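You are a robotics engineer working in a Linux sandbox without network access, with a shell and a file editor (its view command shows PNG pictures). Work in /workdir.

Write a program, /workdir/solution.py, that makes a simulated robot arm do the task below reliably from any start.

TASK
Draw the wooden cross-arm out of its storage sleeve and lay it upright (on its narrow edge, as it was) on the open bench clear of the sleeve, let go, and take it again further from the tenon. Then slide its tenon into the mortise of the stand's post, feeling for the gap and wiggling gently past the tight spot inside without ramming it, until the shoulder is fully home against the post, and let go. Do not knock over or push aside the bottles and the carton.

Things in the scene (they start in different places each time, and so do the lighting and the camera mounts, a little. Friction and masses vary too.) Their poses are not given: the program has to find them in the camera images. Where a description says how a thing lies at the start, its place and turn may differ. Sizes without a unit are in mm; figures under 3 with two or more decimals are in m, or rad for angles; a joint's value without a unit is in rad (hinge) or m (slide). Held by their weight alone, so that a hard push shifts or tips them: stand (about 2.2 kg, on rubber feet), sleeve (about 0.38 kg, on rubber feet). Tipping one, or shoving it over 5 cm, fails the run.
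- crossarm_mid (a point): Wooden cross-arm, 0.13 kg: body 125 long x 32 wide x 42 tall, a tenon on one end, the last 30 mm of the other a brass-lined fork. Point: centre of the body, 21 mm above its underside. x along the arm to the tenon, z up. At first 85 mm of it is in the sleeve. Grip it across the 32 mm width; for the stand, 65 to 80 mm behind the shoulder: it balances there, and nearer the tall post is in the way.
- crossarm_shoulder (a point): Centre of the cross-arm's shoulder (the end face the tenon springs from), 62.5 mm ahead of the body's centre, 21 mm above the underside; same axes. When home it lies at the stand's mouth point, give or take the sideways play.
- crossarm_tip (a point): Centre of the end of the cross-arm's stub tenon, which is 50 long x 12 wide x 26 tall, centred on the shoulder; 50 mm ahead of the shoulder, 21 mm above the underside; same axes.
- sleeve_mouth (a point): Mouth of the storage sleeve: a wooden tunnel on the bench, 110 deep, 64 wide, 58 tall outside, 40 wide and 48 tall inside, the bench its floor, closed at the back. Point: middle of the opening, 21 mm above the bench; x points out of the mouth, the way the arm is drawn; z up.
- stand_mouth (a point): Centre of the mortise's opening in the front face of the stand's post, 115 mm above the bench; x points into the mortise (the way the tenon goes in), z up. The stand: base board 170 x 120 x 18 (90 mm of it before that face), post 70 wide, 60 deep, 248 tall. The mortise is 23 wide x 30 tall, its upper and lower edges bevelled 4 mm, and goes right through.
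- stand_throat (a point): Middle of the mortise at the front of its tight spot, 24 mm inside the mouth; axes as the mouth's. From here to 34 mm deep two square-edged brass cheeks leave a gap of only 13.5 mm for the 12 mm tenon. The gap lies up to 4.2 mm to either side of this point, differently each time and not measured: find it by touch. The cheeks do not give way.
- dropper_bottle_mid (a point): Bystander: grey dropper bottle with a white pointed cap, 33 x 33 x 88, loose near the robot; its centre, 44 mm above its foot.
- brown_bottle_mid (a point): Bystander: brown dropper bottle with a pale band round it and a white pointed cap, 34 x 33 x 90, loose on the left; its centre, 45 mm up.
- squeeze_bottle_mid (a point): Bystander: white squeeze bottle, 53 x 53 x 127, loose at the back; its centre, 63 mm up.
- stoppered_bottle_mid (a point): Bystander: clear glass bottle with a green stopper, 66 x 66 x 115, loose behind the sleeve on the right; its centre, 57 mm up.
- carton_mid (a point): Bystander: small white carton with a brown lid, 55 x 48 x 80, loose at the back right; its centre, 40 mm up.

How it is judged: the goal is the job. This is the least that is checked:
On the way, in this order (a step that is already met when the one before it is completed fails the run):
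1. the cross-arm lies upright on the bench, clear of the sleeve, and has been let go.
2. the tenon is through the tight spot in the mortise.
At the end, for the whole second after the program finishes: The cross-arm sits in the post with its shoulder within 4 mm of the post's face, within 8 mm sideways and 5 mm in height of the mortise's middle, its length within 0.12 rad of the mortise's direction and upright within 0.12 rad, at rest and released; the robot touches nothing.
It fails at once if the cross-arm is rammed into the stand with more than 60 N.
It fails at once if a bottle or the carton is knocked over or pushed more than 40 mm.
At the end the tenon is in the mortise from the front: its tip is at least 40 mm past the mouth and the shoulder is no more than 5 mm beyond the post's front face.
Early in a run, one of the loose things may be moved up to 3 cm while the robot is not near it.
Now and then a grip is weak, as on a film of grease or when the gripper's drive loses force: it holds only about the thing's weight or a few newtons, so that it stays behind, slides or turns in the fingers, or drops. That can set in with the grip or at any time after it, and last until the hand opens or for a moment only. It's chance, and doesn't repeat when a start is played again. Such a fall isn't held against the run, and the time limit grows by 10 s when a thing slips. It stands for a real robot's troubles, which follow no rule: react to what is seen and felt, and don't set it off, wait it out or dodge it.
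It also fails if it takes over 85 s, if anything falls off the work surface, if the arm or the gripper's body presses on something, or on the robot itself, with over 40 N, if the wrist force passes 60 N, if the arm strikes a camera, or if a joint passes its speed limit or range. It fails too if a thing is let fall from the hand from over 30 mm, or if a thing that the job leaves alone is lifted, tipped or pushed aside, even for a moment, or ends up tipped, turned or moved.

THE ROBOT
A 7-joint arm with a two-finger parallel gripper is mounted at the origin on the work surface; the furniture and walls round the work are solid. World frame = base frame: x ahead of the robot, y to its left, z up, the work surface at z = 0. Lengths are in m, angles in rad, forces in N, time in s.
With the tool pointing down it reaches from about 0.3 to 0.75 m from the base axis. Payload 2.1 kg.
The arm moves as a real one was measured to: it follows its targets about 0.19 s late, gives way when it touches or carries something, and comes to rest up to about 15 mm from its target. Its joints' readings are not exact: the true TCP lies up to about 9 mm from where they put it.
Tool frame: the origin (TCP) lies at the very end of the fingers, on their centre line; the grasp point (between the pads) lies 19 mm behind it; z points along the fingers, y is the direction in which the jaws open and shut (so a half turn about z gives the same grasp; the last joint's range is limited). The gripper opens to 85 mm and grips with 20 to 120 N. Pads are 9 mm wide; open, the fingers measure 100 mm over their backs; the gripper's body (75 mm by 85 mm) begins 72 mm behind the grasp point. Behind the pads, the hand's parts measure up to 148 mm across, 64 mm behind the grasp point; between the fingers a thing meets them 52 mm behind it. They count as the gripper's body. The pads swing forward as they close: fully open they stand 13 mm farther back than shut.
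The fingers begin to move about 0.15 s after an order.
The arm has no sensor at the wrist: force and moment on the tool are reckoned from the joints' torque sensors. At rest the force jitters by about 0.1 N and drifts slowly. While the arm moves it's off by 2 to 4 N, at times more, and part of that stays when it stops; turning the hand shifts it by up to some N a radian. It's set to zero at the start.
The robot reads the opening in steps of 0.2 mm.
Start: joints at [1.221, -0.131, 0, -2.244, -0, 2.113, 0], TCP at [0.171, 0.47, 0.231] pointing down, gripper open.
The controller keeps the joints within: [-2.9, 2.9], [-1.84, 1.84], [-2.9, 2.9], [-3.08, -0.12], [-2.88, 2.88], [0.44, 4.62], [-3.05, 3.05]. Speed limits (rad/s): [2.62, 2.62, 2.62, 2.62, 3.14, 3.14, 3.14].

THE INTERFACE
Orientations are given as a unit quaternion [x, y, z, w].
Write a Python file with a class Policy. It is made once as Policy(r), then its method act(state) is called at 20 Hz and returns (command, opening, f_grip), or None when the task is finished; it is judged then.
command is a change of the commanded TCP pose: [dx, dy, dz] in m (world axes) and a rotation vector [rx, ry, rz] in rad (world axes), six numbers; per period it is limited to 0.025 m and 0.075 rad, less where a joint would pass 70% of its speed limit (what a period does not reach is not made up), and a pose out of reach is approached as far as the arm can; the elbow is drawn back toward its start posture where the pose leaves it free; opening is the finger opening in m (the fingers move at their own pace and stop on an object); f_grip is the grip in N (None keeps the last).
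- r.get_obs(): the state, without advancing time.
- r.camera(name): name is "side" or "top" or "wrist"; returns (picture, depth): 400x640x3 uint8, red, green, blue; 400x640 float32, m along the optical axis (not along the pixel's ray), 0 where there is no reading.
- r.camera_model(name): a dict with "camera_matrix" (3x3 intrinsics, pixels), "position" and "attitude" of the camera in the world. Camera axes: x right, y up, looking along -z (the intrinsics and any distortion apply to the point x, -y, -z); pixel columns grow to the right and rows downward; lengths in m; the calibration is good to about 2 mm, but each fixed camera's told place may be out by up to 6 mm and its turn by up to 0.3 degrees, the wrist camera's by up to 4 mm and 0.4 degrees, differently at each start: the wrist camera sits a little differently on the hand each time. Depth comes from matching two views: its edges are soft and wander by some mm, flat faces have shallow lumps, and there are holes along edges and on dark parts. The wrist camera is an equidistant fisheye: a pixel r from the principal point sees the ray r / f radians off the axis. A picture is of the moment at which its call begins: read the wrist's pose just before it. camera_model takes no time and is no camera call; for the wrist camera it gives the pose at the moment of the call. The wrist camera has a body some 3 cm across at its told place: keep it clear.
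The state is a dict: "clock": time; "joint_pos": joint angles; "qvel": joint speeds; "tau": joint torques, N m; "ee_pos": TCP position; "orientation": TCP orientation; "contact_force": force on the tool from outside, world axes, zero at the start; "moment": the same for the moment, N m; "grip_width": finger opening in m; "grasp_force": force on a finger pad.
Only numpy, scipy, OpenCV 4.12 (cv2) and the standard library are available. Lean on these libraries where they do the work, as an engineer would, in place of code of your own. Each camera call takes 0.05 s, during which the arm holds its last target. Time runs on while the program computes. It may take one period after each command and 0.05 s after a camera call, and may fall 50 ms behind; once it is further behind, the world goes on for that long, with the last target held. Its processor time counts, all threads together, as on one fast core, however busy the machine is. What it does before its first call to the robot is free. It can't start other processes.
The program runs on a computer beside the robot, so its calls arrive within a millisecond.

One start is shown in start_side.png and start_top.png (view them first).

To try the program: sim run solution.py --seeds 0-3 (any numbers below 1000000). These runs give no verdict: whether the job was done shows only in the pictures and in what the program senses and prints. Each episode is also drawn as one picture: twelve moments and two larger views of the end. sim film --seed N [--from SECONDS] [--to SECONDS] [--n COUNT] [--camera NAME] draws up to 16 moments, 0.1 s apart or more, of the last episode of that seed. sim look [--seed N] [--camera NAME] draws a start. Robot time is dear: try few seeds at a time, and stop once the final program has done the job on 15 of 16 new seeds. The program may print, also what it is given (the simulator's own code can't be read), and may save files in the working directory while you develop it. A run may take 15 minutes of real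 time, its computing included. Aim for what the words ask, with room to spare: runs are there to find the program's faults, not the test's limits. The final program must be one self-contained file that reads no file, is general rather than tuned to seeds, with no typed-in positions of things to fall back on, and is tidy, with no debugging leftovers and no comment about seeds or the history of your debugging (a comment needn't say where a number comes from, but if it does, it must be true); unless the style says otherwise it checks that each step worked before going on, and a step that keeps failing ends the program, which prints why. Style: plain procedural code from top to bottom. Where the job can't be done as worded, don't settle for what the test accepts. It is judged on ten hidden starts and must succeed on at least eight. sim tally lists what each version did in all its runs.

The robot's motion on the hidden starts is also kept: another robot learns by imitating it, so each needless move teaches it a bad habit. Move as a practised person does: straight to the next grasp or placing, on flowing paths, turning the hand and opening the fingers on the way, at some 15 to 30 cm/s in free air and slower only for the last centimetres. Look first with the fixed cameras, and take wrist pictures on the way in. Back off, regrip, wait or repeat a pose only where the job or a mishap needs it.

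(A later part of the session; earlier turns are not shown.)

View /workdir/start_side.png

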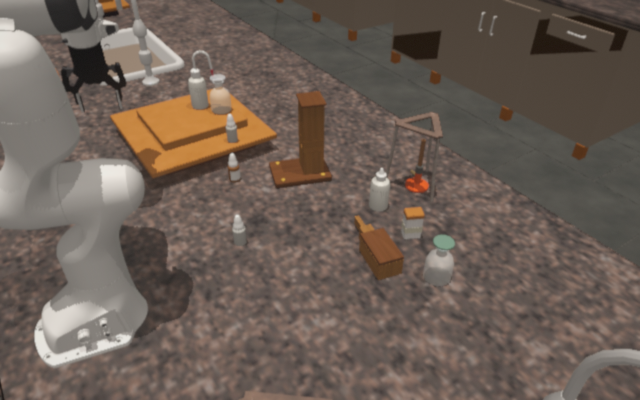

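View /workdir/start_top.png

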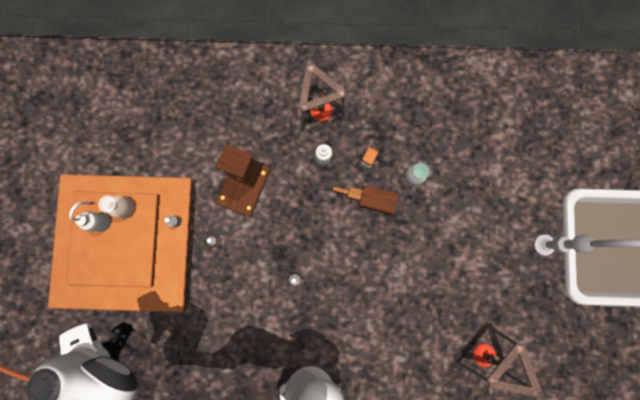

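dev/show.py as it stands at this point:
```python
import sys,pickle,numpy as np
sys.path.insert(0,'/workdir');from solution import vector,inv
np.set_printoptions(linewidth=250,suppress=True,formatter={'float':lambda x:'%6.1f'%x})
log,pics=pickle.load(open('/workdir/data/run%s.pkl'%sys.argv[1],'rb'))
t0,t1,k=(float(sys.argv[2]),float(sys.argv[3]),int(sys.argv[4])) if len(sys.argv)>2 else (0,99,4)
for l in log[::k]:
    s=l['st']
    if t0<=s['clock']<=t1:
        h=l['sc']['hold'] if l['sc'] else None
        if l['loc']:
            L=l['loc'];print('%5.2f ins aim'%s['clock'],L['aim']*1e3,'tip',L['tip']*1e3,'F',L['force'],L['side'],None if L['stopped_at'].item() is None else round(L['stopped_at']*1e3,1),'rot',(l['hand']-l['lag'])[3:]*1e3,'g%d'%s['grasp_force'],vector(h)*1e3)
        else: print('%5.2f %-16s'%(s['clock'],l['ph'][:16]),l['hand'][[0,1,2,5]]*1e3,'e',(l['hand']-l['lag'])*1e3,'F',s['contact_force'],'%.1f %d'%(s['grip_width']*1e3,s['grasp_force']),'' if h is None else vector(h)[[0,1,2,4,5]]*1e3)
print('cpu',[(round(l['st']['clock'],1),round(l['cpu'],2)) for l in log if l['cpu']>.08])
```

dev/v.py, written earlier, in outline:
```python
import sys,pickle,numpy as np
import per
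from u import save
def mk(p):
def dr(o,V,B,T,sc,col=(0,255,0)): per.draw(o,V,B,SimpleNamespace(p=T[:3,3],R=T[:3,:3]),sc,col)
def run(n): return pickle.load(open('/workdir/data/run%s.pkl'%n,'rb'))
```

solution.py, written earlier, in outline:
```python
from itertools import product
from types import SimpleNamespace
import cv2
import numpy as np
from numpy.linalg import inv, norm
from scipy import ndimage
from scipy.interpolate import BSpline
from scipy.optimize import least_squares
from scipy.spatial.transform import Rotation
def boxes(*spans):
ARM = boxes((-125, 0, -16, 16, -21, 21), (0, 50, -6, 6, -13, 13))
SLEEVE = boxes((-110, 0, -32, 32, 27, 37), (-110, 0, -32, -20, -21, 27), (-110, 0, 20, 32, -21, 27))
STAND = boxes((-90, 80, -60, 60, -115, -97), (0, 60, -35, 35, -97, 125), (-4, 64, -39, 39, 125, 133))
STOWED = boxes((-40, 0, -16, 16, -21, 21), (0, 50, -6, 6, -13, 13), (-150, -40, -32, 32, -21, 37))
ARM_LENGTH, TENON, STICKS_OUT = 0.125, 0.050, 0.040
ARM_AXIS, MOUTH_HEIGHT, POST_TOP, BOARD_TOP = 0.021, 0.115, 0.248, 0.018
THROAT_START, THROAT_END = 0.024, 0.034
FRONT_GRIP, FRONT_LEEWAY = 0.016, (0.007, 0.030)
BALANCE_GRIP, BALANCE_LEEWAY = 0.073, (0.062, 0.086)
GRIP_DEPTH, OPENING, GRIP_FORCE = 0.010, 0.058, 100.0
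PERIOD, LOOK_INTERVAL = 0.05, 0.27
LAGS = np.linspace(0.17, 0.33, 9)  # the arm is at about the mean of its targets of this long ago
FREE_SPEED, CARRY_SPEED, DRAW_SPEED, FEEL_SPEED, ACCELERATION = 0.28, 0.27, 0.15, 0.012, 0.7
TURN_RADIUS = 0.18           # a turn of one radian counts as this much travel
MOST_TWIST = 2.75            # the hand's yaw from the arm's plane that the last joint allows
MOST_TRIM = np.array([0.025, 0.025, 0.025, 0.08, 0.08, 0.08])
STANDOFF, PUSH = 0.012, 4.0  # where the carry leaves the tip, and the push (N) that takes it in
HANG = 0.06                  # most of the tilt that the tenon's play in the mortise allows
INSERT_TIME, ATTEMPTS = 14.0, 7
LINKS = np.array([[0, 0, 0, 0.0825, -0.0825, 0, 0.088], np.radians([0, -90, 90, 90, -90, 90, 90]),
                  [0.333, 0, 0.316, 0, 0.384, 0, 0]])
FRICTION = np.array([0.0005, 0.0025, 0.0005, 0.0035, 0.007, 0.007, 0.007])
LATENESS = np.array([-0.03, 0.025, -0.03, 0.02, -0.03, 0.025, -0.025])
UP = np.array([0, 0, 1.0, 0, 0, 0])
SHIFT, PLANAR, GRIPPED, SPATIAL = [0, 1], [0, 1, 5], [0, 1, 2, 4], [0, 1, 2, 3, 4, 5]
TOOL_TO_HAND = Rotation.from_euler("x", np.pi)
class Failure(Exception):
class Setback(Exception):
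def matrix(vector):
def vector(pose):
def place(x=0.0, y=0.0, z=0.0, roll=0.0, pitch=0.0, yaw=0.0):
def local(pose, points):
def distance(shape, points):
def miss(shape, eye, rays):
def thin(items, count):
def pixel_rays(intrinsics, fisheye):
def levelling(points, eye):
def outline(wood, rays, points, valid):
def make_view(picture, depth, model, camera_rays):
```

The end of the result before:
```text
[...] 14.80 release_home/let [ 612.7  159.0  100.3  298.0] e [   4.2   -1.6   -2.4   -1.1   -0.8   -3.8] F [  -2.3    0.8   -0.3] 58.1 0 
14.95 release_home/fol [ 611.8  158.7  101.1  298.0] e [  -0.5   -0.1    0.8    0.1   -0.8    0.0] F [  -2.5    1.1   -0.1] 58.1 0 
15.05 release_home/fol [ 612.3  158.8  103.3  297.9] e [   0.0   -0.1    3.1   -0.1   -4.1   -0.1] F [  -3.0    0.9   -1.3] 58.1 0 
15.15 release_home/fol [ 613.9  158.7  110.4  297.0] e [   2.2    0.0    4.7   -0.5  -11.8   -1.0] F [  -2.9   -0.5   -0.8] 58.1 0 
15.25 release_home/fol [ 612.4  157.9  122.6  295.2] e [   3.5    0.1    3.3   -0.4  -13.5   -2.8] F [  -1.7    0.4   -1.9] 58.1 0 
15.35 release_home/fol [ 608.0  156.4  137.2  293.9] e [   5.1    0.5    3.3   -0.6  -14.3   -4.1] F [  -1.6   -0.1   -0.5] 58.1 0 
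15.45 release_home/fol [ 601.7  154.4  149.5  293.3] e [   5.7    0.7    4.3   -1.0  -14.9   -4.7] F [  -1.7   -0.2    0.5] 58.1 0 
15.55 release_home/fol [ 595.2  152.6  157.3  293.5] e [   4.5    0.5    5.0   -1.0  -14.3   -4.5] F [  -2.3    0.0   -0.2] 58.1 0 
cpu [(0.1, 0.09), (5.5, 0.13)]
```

```bash
cd /workdir/dev; python3 show.py 1 4.2 6.2 2; python3 v.py 1 4.3 6; cat > a7.py <<'E'
from v import *
import solution
log,pics=run(sys.argv[1])
ls=solution.least_squares
def spy(*a,**k):
    r=ls(*a,**k);print('    nfev',r.nfev,r.x*1e3,len(r.fun),(abs(r.fun)<2).mean().round(2));return r
solution.least_squares=spy
for p in pics:
    if p[0]=='wrist' and float(sys.argv[2])<=p[1]['clock']<=float(sys.argv[3]):
        V=mk(p);sc=scene_at(log,V.t-.06);print(V.t,f(sc.hold));a=fit_held(V,sc);print('  ',None if a is None else f(inv(V.hand)@a))
E
python3 a7.py 1 4.7 5.5
```

View /workdir/pics/o.png

```text
 4.25 take             [ 480.4 -311.9   11.9 1357.4] e [   3.2    0.6    0.8   -1.5   -8.2   -4.9] F [   0.1    1.7   -1.1] 58.1 0 
 4.35 take             [ 481.3 -311.8   10.9 1357.2] e [   4.0    0.7   -0.1   -4.3  -11.3   -7.3] F [  -0.6    2.1   -1.0] 44.5 0 
 4.45 take             [ 481.3 -311.9   10.3 1362.7] e [   3.9    0.6   -0.7   -3.9  -11.6   -2.0] F [  -1.9    1.7    2.0] 30.2 57 
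 4.60 draw_out/follow  [ 481.1 -312.6   10.6 1373.6] e [   3.8   -0.0   -0.4   -3.6  -11.2    8.9] F [  -0.3    3.0    4.5] 29.0 99 [  14.3   -3.1    9.3   52.7    0.0]
 4.70 draw_out/follow  [ 481.6 -311.6   10.5 1368.9] e [   4.2    0.9   -0.5   -3.9  -13.7    4.3] F [  -0.7   -0.3    0.1] 29.0 98 [  14.3   -3.1    9.3   52.7    0.0]
 4.85 draw_out/follow  [ 483.7 -301.4   11.0 1349.9] e [   3.2   -0.2   -0.6   -2.4   -8.9   -7.3] F [   0.4   -0.8    2.6] 29.0 98 [  14.4   -1.6    9.3   49.1    0.0]
 4.95 draw_out/follow  [ 486.2 -289.9   12.1 1339.0] e [   2.5   -2.8   -0.0   -1.7   -3.0   -5.9] F [   0.1   -1.3    1.5] 29.0 98 [  14.4   -1.6    9.3   49.1    0.0]
 5.05 draw_out/follow  [ 490.1 -276.1   13.4 1319.4] e [   3.2   -1.7    0.8   -1.8   -4.2  -10.7] F [  -0.3   -0.4    2.1] 29.0 98 [  14.4   -1.6    9.3   49.1    0.0]
 5.20 draw_out/follow  [ 499.1 -254.9   14.9 1283.8] e [   3.5   -2.1    2.0   -2.9   -5.7   -6.8] F [   0.8    1.3    1.5] 29.0 98 [  14.8   -0.0    9.5   26.8   -0.0]
 5.30 draw_out/follow  [ 504.2 -243.1   14.8 1267.4] e [   2.8   -1.7    1.8   -1.9   -0.9    2.8] F [   0.0    0.3    0.1] 29.0 98 [  14.8   -0.0    9.5   26.8   -0.0]
 5.50 recover/let_go/l [ 515.3 -214.5   13.5 1214.3] e [   0.5   -0.1   -1.6    8.3   -0.5   -1.1] F [   0.2    0.7   -1.4] 29.0 98 
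 5.60 recover/let_go/l [ 519.5 -203.5   13.2 1195.2] e [  -1.9    2.7   -3.0   10.8   -1.9   18.1] F [  -0.3    2.0   -1.2] 29.0 98 
 5.70 recover/let_go/l [ 521.1 -200.1   13.2 1182.6] e [  -3.0    3.5   -3.4   10.7   -0.4   24.5] F [  -0.6    1.0   -0.0] 35.1 0 
 5.85 recover          [ 521.8 -202.0   14.8 1166.8] e [  -2.3    1.6   -1.9    7.4    5.2    8.7] F [  -0.7    0.1    0.3] 57.0 0 
 6.00 take/follow      [ 522.4 -203.6   16.8 1159.1] e [  -1.7   -0.0    0.2    4.1    5.3    1.1] F [  -1.6    0.4    0.4] 58.1 0 
 6.10 take/follow      [ 522.5 -205.7   17.3 1158.6] e [  -1.7   -2.1    0.7    1.6    6.0    0.5] F [  -0.6    1.5    0.2] 58.1 0 
cpu [(0.1, 0.09), (5.5, 0.13)]
4.8 [14.3 -3.1  9.3 -0.  52.7  0. ]
    nfev 4 [-0.3  0.9 -1.1 50.9] 191 0.84
    nfev 5 [ 0.1  1.5  0.1 -5.5] 189 0.81
   [14.4 -1.6  9.4 -0.  47.2  0. ]
5.1 [14.4 -1.6  9.3 -0.  49.1  0. ]
    nfev 4 [ 0.4  1.3 -1.2 10.8] 195 0.81
    nfev 5 [  0.3   1.5   0.3 -22. ] 194 0.79
   [14.6 -0.1  9.6 -0.  27.1 -0. ]
5.4 [14.8 -0.   9.5 -0.  26.8 -0. ]
    nfev 5 [ 3.1  1.2 -2.6 29.7] 236 0.6
    nfev 4 [  3.7   1.4   0.2 -11.4] 235 0.6
   None
5.45 None
Traceback (most recent call last):
  File "/workdir/dev/a7.py", line 10, in <module>
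    V=mk(p);sc=scene_at(log,V.t-.06);print(V.t,f(sc.hold));a=fit_held(V,sc);print('  ',None if a is None else f(inv(V.hand)@a))
                                                             ~~~~~~~~^^^^^^
  File "/workdir/solution.py", line 370, in fit_held
    return fit(view, ARM, view.hand @ scene.hold, SPATIAL if scene.laid else GRIPPED, 0.02, fixtures(scene), least=20)
                          ~~~~~~~~~~^~~~~~~~~~~~
ValueError: matmul: Input operand 1 does not have enough dimensions (has 0, gufunc core with signature (n?,k),(k,m?)->(n?,m?) requires 1)
```

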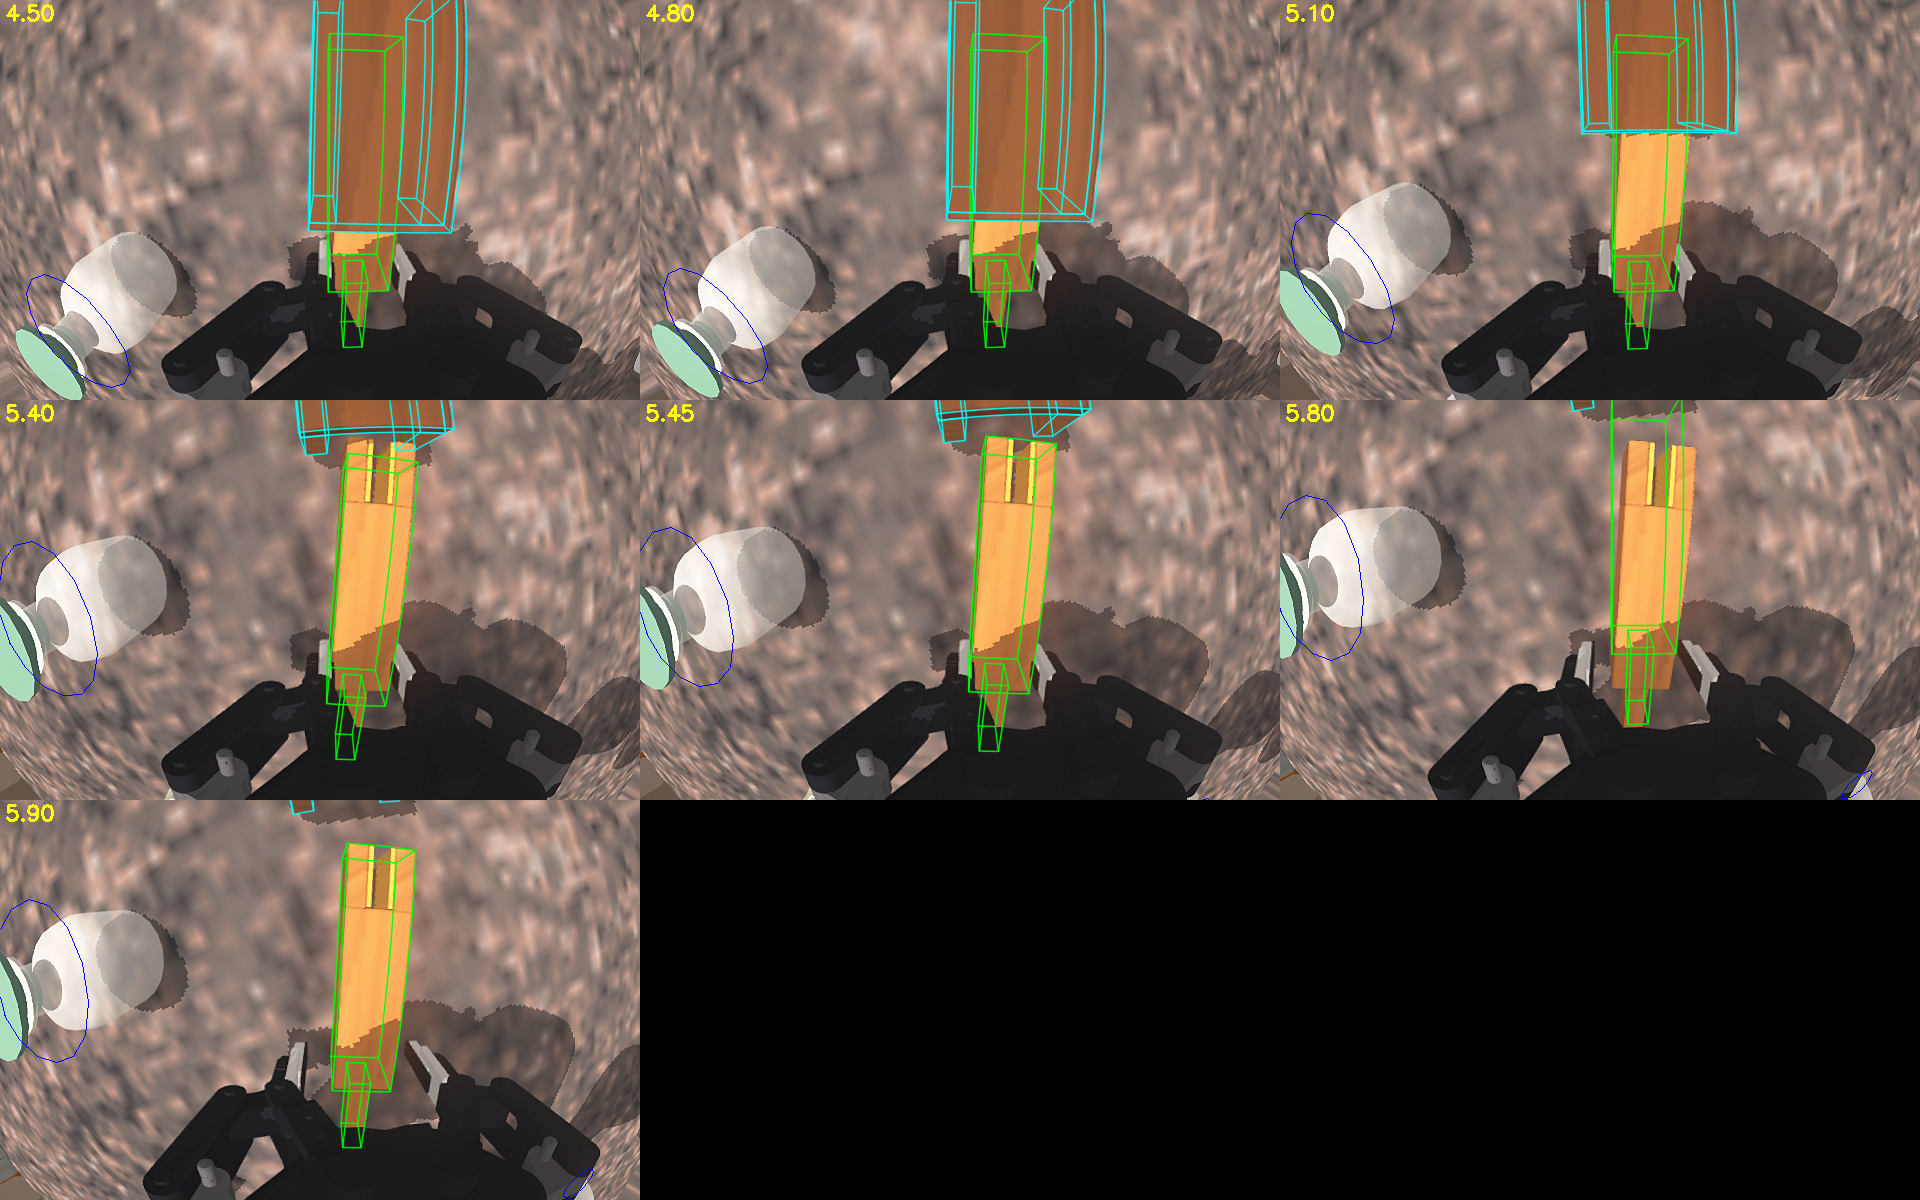

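```bash
cd /workdir/dev; cat > a8.py <<'E'
from v import *
for n in sys.argv[1:]:
    log,pics=run(n);k=next(i for i,l in enumerate(log) if l['ph'].startswith('draw'));print(n)
    for l in log[k-34:k:2]:
        print('%.2f'%l['st']['clock'],l['ph'][4:8],'z%5.0f'%(l['hand'][2]*1e3),'e',(l['hand']-l['lag'])*1e3,'tgt',(l['target']-log[k-4]['target'])[:3]*1e3,'trim',l['trim']*1e3,'qv',(l['st']['qvel']*100).round())
E
python3 a8.py 1 5 6 14
```

```text
1
2.50 /fol z  184 e [  1.1   5.3   4.9 -16.2 -28.9  -2. ] tgt [-69.5 171.  153.3] trim [ 0.9  0.1  2.8 -9.9 -1.   3.6] qv [-24.  59. -39.  35.   0.  27. -71.]
2.60 /fol z  178 e [  1.5   1.5   3.7 -17.7 -16.3  -1.1] tgt [-59.6 145.4 147.5] trim [ 0.9 -0.1  2.5 -8.8  0.2  3.8] qv [-12.  60. -41.  36.  10.  29. -74.]
2.75 /fol z  170 e [  2.7   0.4   3.4 -19.7 -17.9  -0.1] tgt [-43.5 106.  137.9] trim [ 0.7 -0.1  2.4 -7.7  1.2  3.7] qv [ -8.  76. -45.  47.  53.  28. -96.]
2.85 /fol z  164 e [  0.6   3.9   3.7 -15.7 -19.7  -6.7] tgt [-33.   80.2 130.7] trim [ 0.7 -0.3  2.2 -6.9  2.2  4. ] qv [ -6.  73. -33.  43.  54.  20. -82.]
2.95 /fol z  158 e [  1.7   4.7   3.4 -15.4 -28.3  -8.3] tgt [-23.1  54.9 122.4] trim [ 0.6 -0.5  2.  -5.9  3.8  4.5] qv [  -6.   92.  -38.   55.   99.   24. -122.]
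3.10 /fol z  149 e [  1.4   4.7   5.5 -22.1 -28.5 -10.4] tgt [ -8.8  18.8 106.1] trim [ 0.5 -0.7  1.7 -4.7  5.4  5.1] qv [ -39.  109.   -1.   63.   96.   11. -113.]
3.20 /fol z  142 e [  0.7   1.    4.9 -18.7 -13.2 -11.4] tgt [-1.8  0.8 86.9] trim [ 0.4 -0.9  1.4 -3.5  6.4  5.8] qv [ -40.  105.    6.   62.  103.    3. -109.]
3.35 /fol z  124 e [  0.9  -1.8   3.4 -16.4   6.9  -6.3] tgt [-1.4  0.3 45. ] trim [ 0.4 -0.8  1.1 -2.5  6.4  6.3] qv [-79. 106.  51.  60.  80.  12. -84.]
3.45 /fol z  102 e [-4.1  2.2 -1.1 -1.6 19.9 -3.7] tgt [-1.3  0.3 28.1] trim [ 0.5 -0.9  1.1 -2.1  5.5  6.5] qv [-61.  85.  50.  26.  56.  25. -50.]
3.55 /fol z   72 e [-6.9  3.6 -9.2 10.9 21.1 -0.9] tgt [-1.2  0.3 16.5] trim [ 1.  -1.2  1.6 -2.6  4.   6.6] qv [-59.  69.  64.   5.  54.  43. -41.]
3.70 /fol z   31 e [-10.7   3.4 -13.3  28.5  17.5   1.4] tgt [-0.7  0.2  6.2] trim [ 1.9 -1.5  3.  -5.2  2.3  6.5] qv [-41.  38.  45.   4.  19.  26. -14.]
3.80 /fol z   17 e [-11.2   3.2 -14.8  31.9  15.2   1.2] tgt [-0.5  0.1  1.8] trim [ 3.5 -1.9  5.  -9.6  0.1  6.3] qv [-30.  16.  32.   6.  11.  17.  -8.]
3.95 /fol z   12 e [-6.1  2.5 -8.  20.   6.5  1.1] tgt [-0.2  0.   0. ] trim [  5.2  -2.5   7.2 -14.8  -1.9   6.1] qv [-27.   0.  27.   9.   0.   7.  -0.]
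4.05 /fol z   12 e [-2.1  1.5 -2.1 10.8  1.1 -0. ] tgt [0. 0. 0.] trim [  5.7  -2.9   7.8 -17.1  -2.3   6. ] qv [-20.   0.  18.   8.   0.   2.  -1.]
4.20  z   12 e [ 2.3  0.4  1.1  1.  -5.8 -2.4] tgt [0. 0. 0.] trim [  5.3  -3.    7.6 -17.9  -1.1   6.5] qv [-18.  -0.  18.   4.  -0.   3.   0.]
4.30  z   11 e [  3.7   0.7   0.4  -3.2 -10.2  -7.1] tgt [0. 0. 0.] trim [  4.6  -3.1   7.4 -17.5   0.7   7.6] qv [-13.  -0.  13.   1.  -0.   3.   0.]
4.40  z   10 e [  3.9   0.7  -0.7  -4.1 -11.5  -5.3] tgt [0. 0. 0.] trim [  3.9  -3.3   7.5 -16.7   2.8   8.8] qv [-13.  -0.  13.  -0.  -9.   2.   0.]
5
2.91 /fol z  160 e [  0.4   1.9   3.3  -8.7 -16.3  -8. ] tgt [-29.7  59.5 125.7] trim [ 1.1  0.5 -3.5 -7.9  0.2  5.2] qv [-37.  76.  -1.  53.  69.   5. -81.]
3.06 /fol z  150 e [  1.1  -0.7   3.2 -11.5 -11.9  -7.4] tgt [-13.2  24.4 110.9] trim [ 1.   0.4 -3.7 -7.3  1.   5.6] qv [-55.  88.  11.  67.  65.  -0. -79.]
3.16 /fol z  142 e [ -0.8  -0.9   3.3 -14.8   0.8  -5.4] tgt [-3.3  3.4 95.8] trim [ 1.   0.5 -3.9 -6.6  1.1  5.9] qv [-53.  78.  19.  59.  48.  -0. -58.]
3.26 /fol z  132 e [  0.5  -2.6   1.1 -17.1   7.5  -2.3] tgt [-1.  -1.5 69.4] trim [ 1.   0.7 -4.  -5.5  0.7  6.2] qv [-69.  83.  35.  69.  53.   0. -61.]
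3.41 /fol z  106 e [ -2.9   2.2  -4.2 -10.1  12.8  -0.2] tgt [-0.9 -0.8 34.9] trim [ 1.1  0.7 -3.8 -4.7 -0.   6.2] qv [-62.  73.  42.  39.  37.  12. -38.]
3.51 /fol z   80 e [ -7.9   3.3 -11.2   2.2  15.8  -2.1] tgt [-0.9 -0.6 21.4] trim [ 1.6  0.4 -3.1 -4.8 -1.1  6.3] qv [-47.  60.  43.  10.  35.  38. -26.]
3.66 /fol z   38 e [-10.4   1.8 -16.9  15.2  15.   -1.3] tgt [-0.6 -0.2  9. ] trim [ 2.4  0.3 -1.9 -5.7 -2.3  6.4] qv [-32.  39.  38.   3.  13.  32.  -6.]
3.76 /fol z   21 e [-10.4   2.8 -15.   19.9  15.3   0.8] tgt [-0.4 -0.1  3.9] trim [ 3.6 -0.  -0.2 -7.9 -4.   6.4] qv [-20.  21.  24.   5.   4.  18.  -2.]
3.86 /fol z   14 e [ -8.    3.9 -12.8  17.7  11.8   3.4] tgt [-0.3  0.   0.2] trim [  4.9  -0.6   1.9 -10.8  -6.1   5.9] qv [-19.   7.  23.   5.  -0.  11.  -1.]
4.01 /fol z   12 e [-2.5  4.6 -4.4  9.3 -0.8 -2.2] tgt [-0.1 -0.1 -0. ] trim [  5.8  -1.7   3.5 -13.5  -6.6   6. ] qv [-17.  -0.  18.   6.   0.   4.  -1.]
4.11 /fol z   13 e [ 0.2  3.9 -0.1  5.1 -7.7 -5.7] tgt [-0.  -0.1 -0. ] trim [  5.9  -2.4   3.7 -14.6  -5.4   6.9] qv [-14.   0.  12.   5.  -0.   2.   0.]
4.26 /fol z   13 e [  2.8   3.    1.9   0.7 -16.3  -8. ] tgt [ 0. -0. -0.] trim [  5.2  -3.3   3.2 -15.1  -1.3   9.1] qv [-14.   0.  13.   2.  -5.   3.   0.]
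4.36 /fol z   12 e [  3.2   2.4   1.3  -0.1 -18.   -5.2] tgt [ 0. -0. -0.] trim [  4.6  -3.8   3.  -15.1   2.   10.2] qv [-10.  -0.   9.   0.  -7.   2.  -0.]
4.46 /fol z   12 e [  2.8   1.6   0.6  -0.1 -16.    0.7] tgt [0. 0. 0.] trim [  4.1  -4.1   2.8 -15.    5.2  10.4] qv [ -9.  -0.   9.   0. -11.   3.  -0.]
4.61  z   10 e [  2.3   0.6  -0.7   0.1 -11.4   9.6] tgt [0. 0. 0.] trim [  3.4  -4.4   2.9 -15.1   8.8   8.2] qv [-10.   0.  10.   0. -13.   3.   6.]
4.71  z   10 e [ 2.1  0.2 -1.5  0.4 -8.8 10.8] tgt [0. 0. 0.] trim [  3.   -4.4   3.2 -15.1  10.5   6.1] qv [-7.  0.  8.  0. -9.  2.  6.]
4.81  z    9 e [ 1.8 -0.2 -2.1  0.7 -6.1  9.8] tgt [0. 0. 0.] trim [  2.6  -4.4   3.5 -15.2  11.8   4.2] qv [ -7.  -0.   8.  -0. -11.   2.  10.]
6
2.57 /fol z  156 e [-2.6  2.1  0.7 -6.  -8.4 -4.8] tgt [-28.5  33.7 120. ] trim [  1.3   0.9   3.6 -10.2  -2.8   5.2] qv [-39.  66.   1.  50.  39.   2. -61.]
2.67 /fol z  148 e [-1.6  0.4 -0.7 -5.  -4.9 -4.2] tgt [-13.   14.2 107.2] trim [ 1.4  0.8  3.6 -9.9 -2.4  5.5] qv [-45.  74.   1.  60.  50.   0. -73.]
2.82 /fol z  133 e [-2.  -0.9 -0.7 -7.5  1.5 -3.6] tgt [-1.3 -0.1 73. ] trim [ 1.4  0.9  3.7 -9.5 -2.4  5.7] qv [-57.  75.  18.  62.  37.   0. -56.]
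2.92 /fol z  119 e [-2.7 -1.9 -4.  -6.   7.8 -3.9] tgt [-1.2  0.  47.3] trim [ 1.6  1.   3.9 -9.1 -2.9  6. ] qv [-53.  69.  26.  47.  40.  14. -47.]
3.07 /fol z   82 e [ -7.   -0.1 -11.3  -1.    7.6  -3.1] tgt [-0.9  0.2 22.3] trim [ 2.   1.   4.5 -8.9 -3.4  6.2] qv [-44.  63.  38.  10.  27.  43. -26.]
3.17 /fol z   53 e [-10.3  -1.2 -12.5   8.4  13.3  -2.1] tgt [-0.8  0.3 12.8] trim [ 2.6  1.1  5.2 -9.2 -4.   6.3] qv [-27.  49.  29.   5.  15.  34. -12.]
3.27 /fol z   32 e [-10.6  -1.2 -15.7  13.6  15.5   0.7] tgt [-0.7  0.3  6.2] trim [  3.6   1.2   6.7 -10.5  -5.6   6.3] qv [-22.  33.  28.   5.   9.  27.  -7.]
3.42 /fol z   15 e [ -8.8   1.1 -12.   15.3  13.1  -0.1] tgt [-0.2  0.1  0.6] trim [  5.2   1.1   9.1 -13.2  -8.    6.2] qv [-17.  10.  20.   5.   0.  10.  -0.]
3.52 /fol z   12 e [-6.4  2.4 -7.3 12.6  7.5 -0.4] tgt [-0.1  0.   0. ] trim [  6.4   0.8  10.5 -15.4  -9.5   6.3] qv [-14.   1.  15.   5.   0.   5.  -2.]
3.67 /fol z   14 e [-1.4  3.3  0.8  5.2 -4.4 -3. ] tgt [-0.   0.1  0. ] trim [  7.1  -0.1  10.7 -17.3  -9.1   6.9] qv [-15.   0.  14.   7.   0.   1.  -1.]
3.77 /fol z   15 e [  0.7   3.3   3.7   2.9 -10.9  -5.9] tgt [-0.   0.1  0. ] trim [  7.   -0.7  10.1 -17.9  -7.3   7.9] qv [-11.  -0.  10.   4.  -0.   0.  -1.]
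3.87 /fol z   15 e [  1.6   3.2   3.7   1.9 -15.5  -8.2] tgt [-0.   0.1  0. ] trim [  6.7  -1.3   9.4 -18.3  -4.5   9.4] qv [-10.   0.  10.   0.  -1.   3.  -0.]
4.02 /fol z   14 e [  1.8   3.1   2.7   1.6 -17.2  -3.5] tgt [-0.  0.  0.] trim [  6.2  -2.2   8.6 -18.7   0.4  10.9] qv [-9. -0. 10.  0. -8.  2. -0.]
4.12 /fol z   13 e [  1.7   2.7   2.1   1.5 -16.1   1.2] tgt [0. 0. 0.] trim [  5.9  -2.7   8.2 -19.    3.5  10.9] qv [-7.  0.  7.  0. -9.  2. -0.]
4.27  z   12 e [  1.6   1.8   1.4   1.  -12.3  10.1] tgt [0. 0. 0.] trim [  5.4  -3.3   7.7 -19.4   7.3   8.6] qv [ -8.  -0.   8.   0. -10.   2.   3.]
4.37  z   12 e [  1.5   1.3   0.9   1.  -10.1  12. ] tgt [0. 0. 0.] trim [  5.1  -3.6   7.5 -19.5   9.3   6.4] qv [-6.  0.  6.  0. -7.  1.  5.]
4.47  z   11 e [ 1.4  0.8  0.5  0.9 -7.7 11. ] tgt [0. 0. 0.] trim [  4.9  -3.7   7.4 -19.7  10.9   4.2] qv [-6.  0.  7.  0. -9.  1.  8.]
14
2.60 /fol z  159 e [ -1.5   1.5   1.8  -7.3 -14.   -5.7] tgt [-27.3  40.3 122. ] trim [  1.4   0.5  -0.7 -10.6   0.8   4.6] qv [-37.  68.  -2.  46.  55.   8. -88.]
2.75 /fol z  147 e [-0.2  0.   1.3 -8.8 -9.7 -3.8] tgt [ -7.5   9.4 102.9] trim [  1.4   0.5  -0.7 -10.1   1.5   4.8] qv [-51.  79.   5.  58.  55.   3. -89.]
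2.85 /fol z  137 e [-2.7 -0.2  1.2 -6.4  0.4 -6.7] tgt [-0.8 -1.  79.6] trim [ 1.5  0.4 -0.8 -9.7  1.6  5.1] qv [-49.  71.  13.  52.  42.   1. -68.]
2.95 /fol z  124 e [-2.1 -1.1 -1.4 -5.3  4.4 -4. ] tgt [-0.8 -0.9 52.7] trim [ 1.7  0.6 -0.8 -9.4  1.3  5.5] qv [-63.  76.  30.  52.  51.  13. -72.]
3.10 /fol z   90 e [-7.   2.  -7.4 -1.5  7.  -5.9] tgt [-0.7 -0.4 25.4] trim [ 2.   0.5 -0.3 -9.1  1.   5.8] qv [-50.  67.  39.  13.  33.  38. -37.]
3.20 /fol z   62 e [ -9.8  -0.5 -12.3   9.5  10.9  -4. ] tgt [-0.7 -0.3 14.8] trim [ 2.7  0.5  0.4 -9.7  0.2  6.1] qv [-36.  55.  38.   3.  28.  41. -25.]
3.35 /fol z   27 e [-10.6  -0.3 -16.2  19.9  10.8  -0.5] tgt [-0.4 -0.1  5.1] trim [  3.8   0.5   2.  -11.5  -0.9   6.2] qv [-25.  30.  32.   5.   9.  25.  -5.]
3.45 /fol z   16 e [ -9.6   1.5 -12.8  21.3   9.   -0.2] tgt [-0.2  0.   1.2] trim [  5.1   0.4   3.8 -14.4  -2.2   6.3] qv [-17.  14.  20.   5.   3.  12.  -0.]
3.55 /fol z   13 e [-6.7  2.7 -8.8 16.4  5.2 -0.1] tgt [-0.2  0.1  0. ] trim [  6.4  -0.    5.5 -17.4  -3.2   6.3] qv [-17.   3.  19.   5.   0.   7.   0.]
3.70 /fol z   13 e [-1.7  3.  -0.4  6.  -3.9  1.2] tgt [-0.  0.  0.] trim [  7.   -0.8   6.1 -19.4  -2.8   6. ] qv [-16.  -0.  15.   6.  -0.   1.  -0.]
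3.80 /fol z   14 e [ 0.4  2.5  2.4  2.  -8.8 -0.4] tgt [-0. -0.  0.] trim [  7.1  -1.3   5.8 -20.   -1.3   6. ] qv [-13.  -0.  11.   4.   0.   1.   0.]
3.95 /fol z   13 e [  2.1   2.7   2.3  -2.3 -15.3  -4.6] tgt [ 0. -0.  0.] trim [  6.5  -2.    5.1 -19.6   2.6   7.1] qv [-12.   0.  12.   0.  -3.   3.   0.]
4.05 /fol z   13 e [  2.3   2.9   1.6  -3.1 -17.1  -3.9] tgt [ 0. -0.  0.] trim [  6.1  -2.5   4.7 -19.    5.8   7.9] qv [-9.  0.  9.  0. -5.  2.  0.]
4.15 /fol z   12 e [  2.2   2.4   1.   -2.9 -15.4   1.2] tgt [0. 0. 0.] trim [  5.7  -3.    4.5 -18.4   8.8   7.9] qv [ -8.  -0.   8.   0. -10.   2.  -0.]
4.30  z   11 e [  2.    1.4   0.1  -2.1 -11.4   9.8] tgt [0. 0. 0.] trim [  5.1  -3.5   4.4 -17.8  12.3   5.6] qv [ -9.   0.   9.  -0. -12.   2.   5.]
4.40  z   10 e [ 1.9  0.9 -0.5 -1.5 -9.1 11.1] tgt [0. 0. 0.] trim [  4.7  -3.7   4.5 -17.5  14.2   3.5] qv [-7.  0.  7. -0. -8.  1.  6.]
4.50  z   10 e [ 1.7  0.3 -1.  -0.8 -6.7 10. ] tgt [0. 0. 0.] trim [  4.4  -3.8   4.7 -17.3  15.6   1.6] qv [ -7.   0.   7.   0. -10.   2.   9.]
```

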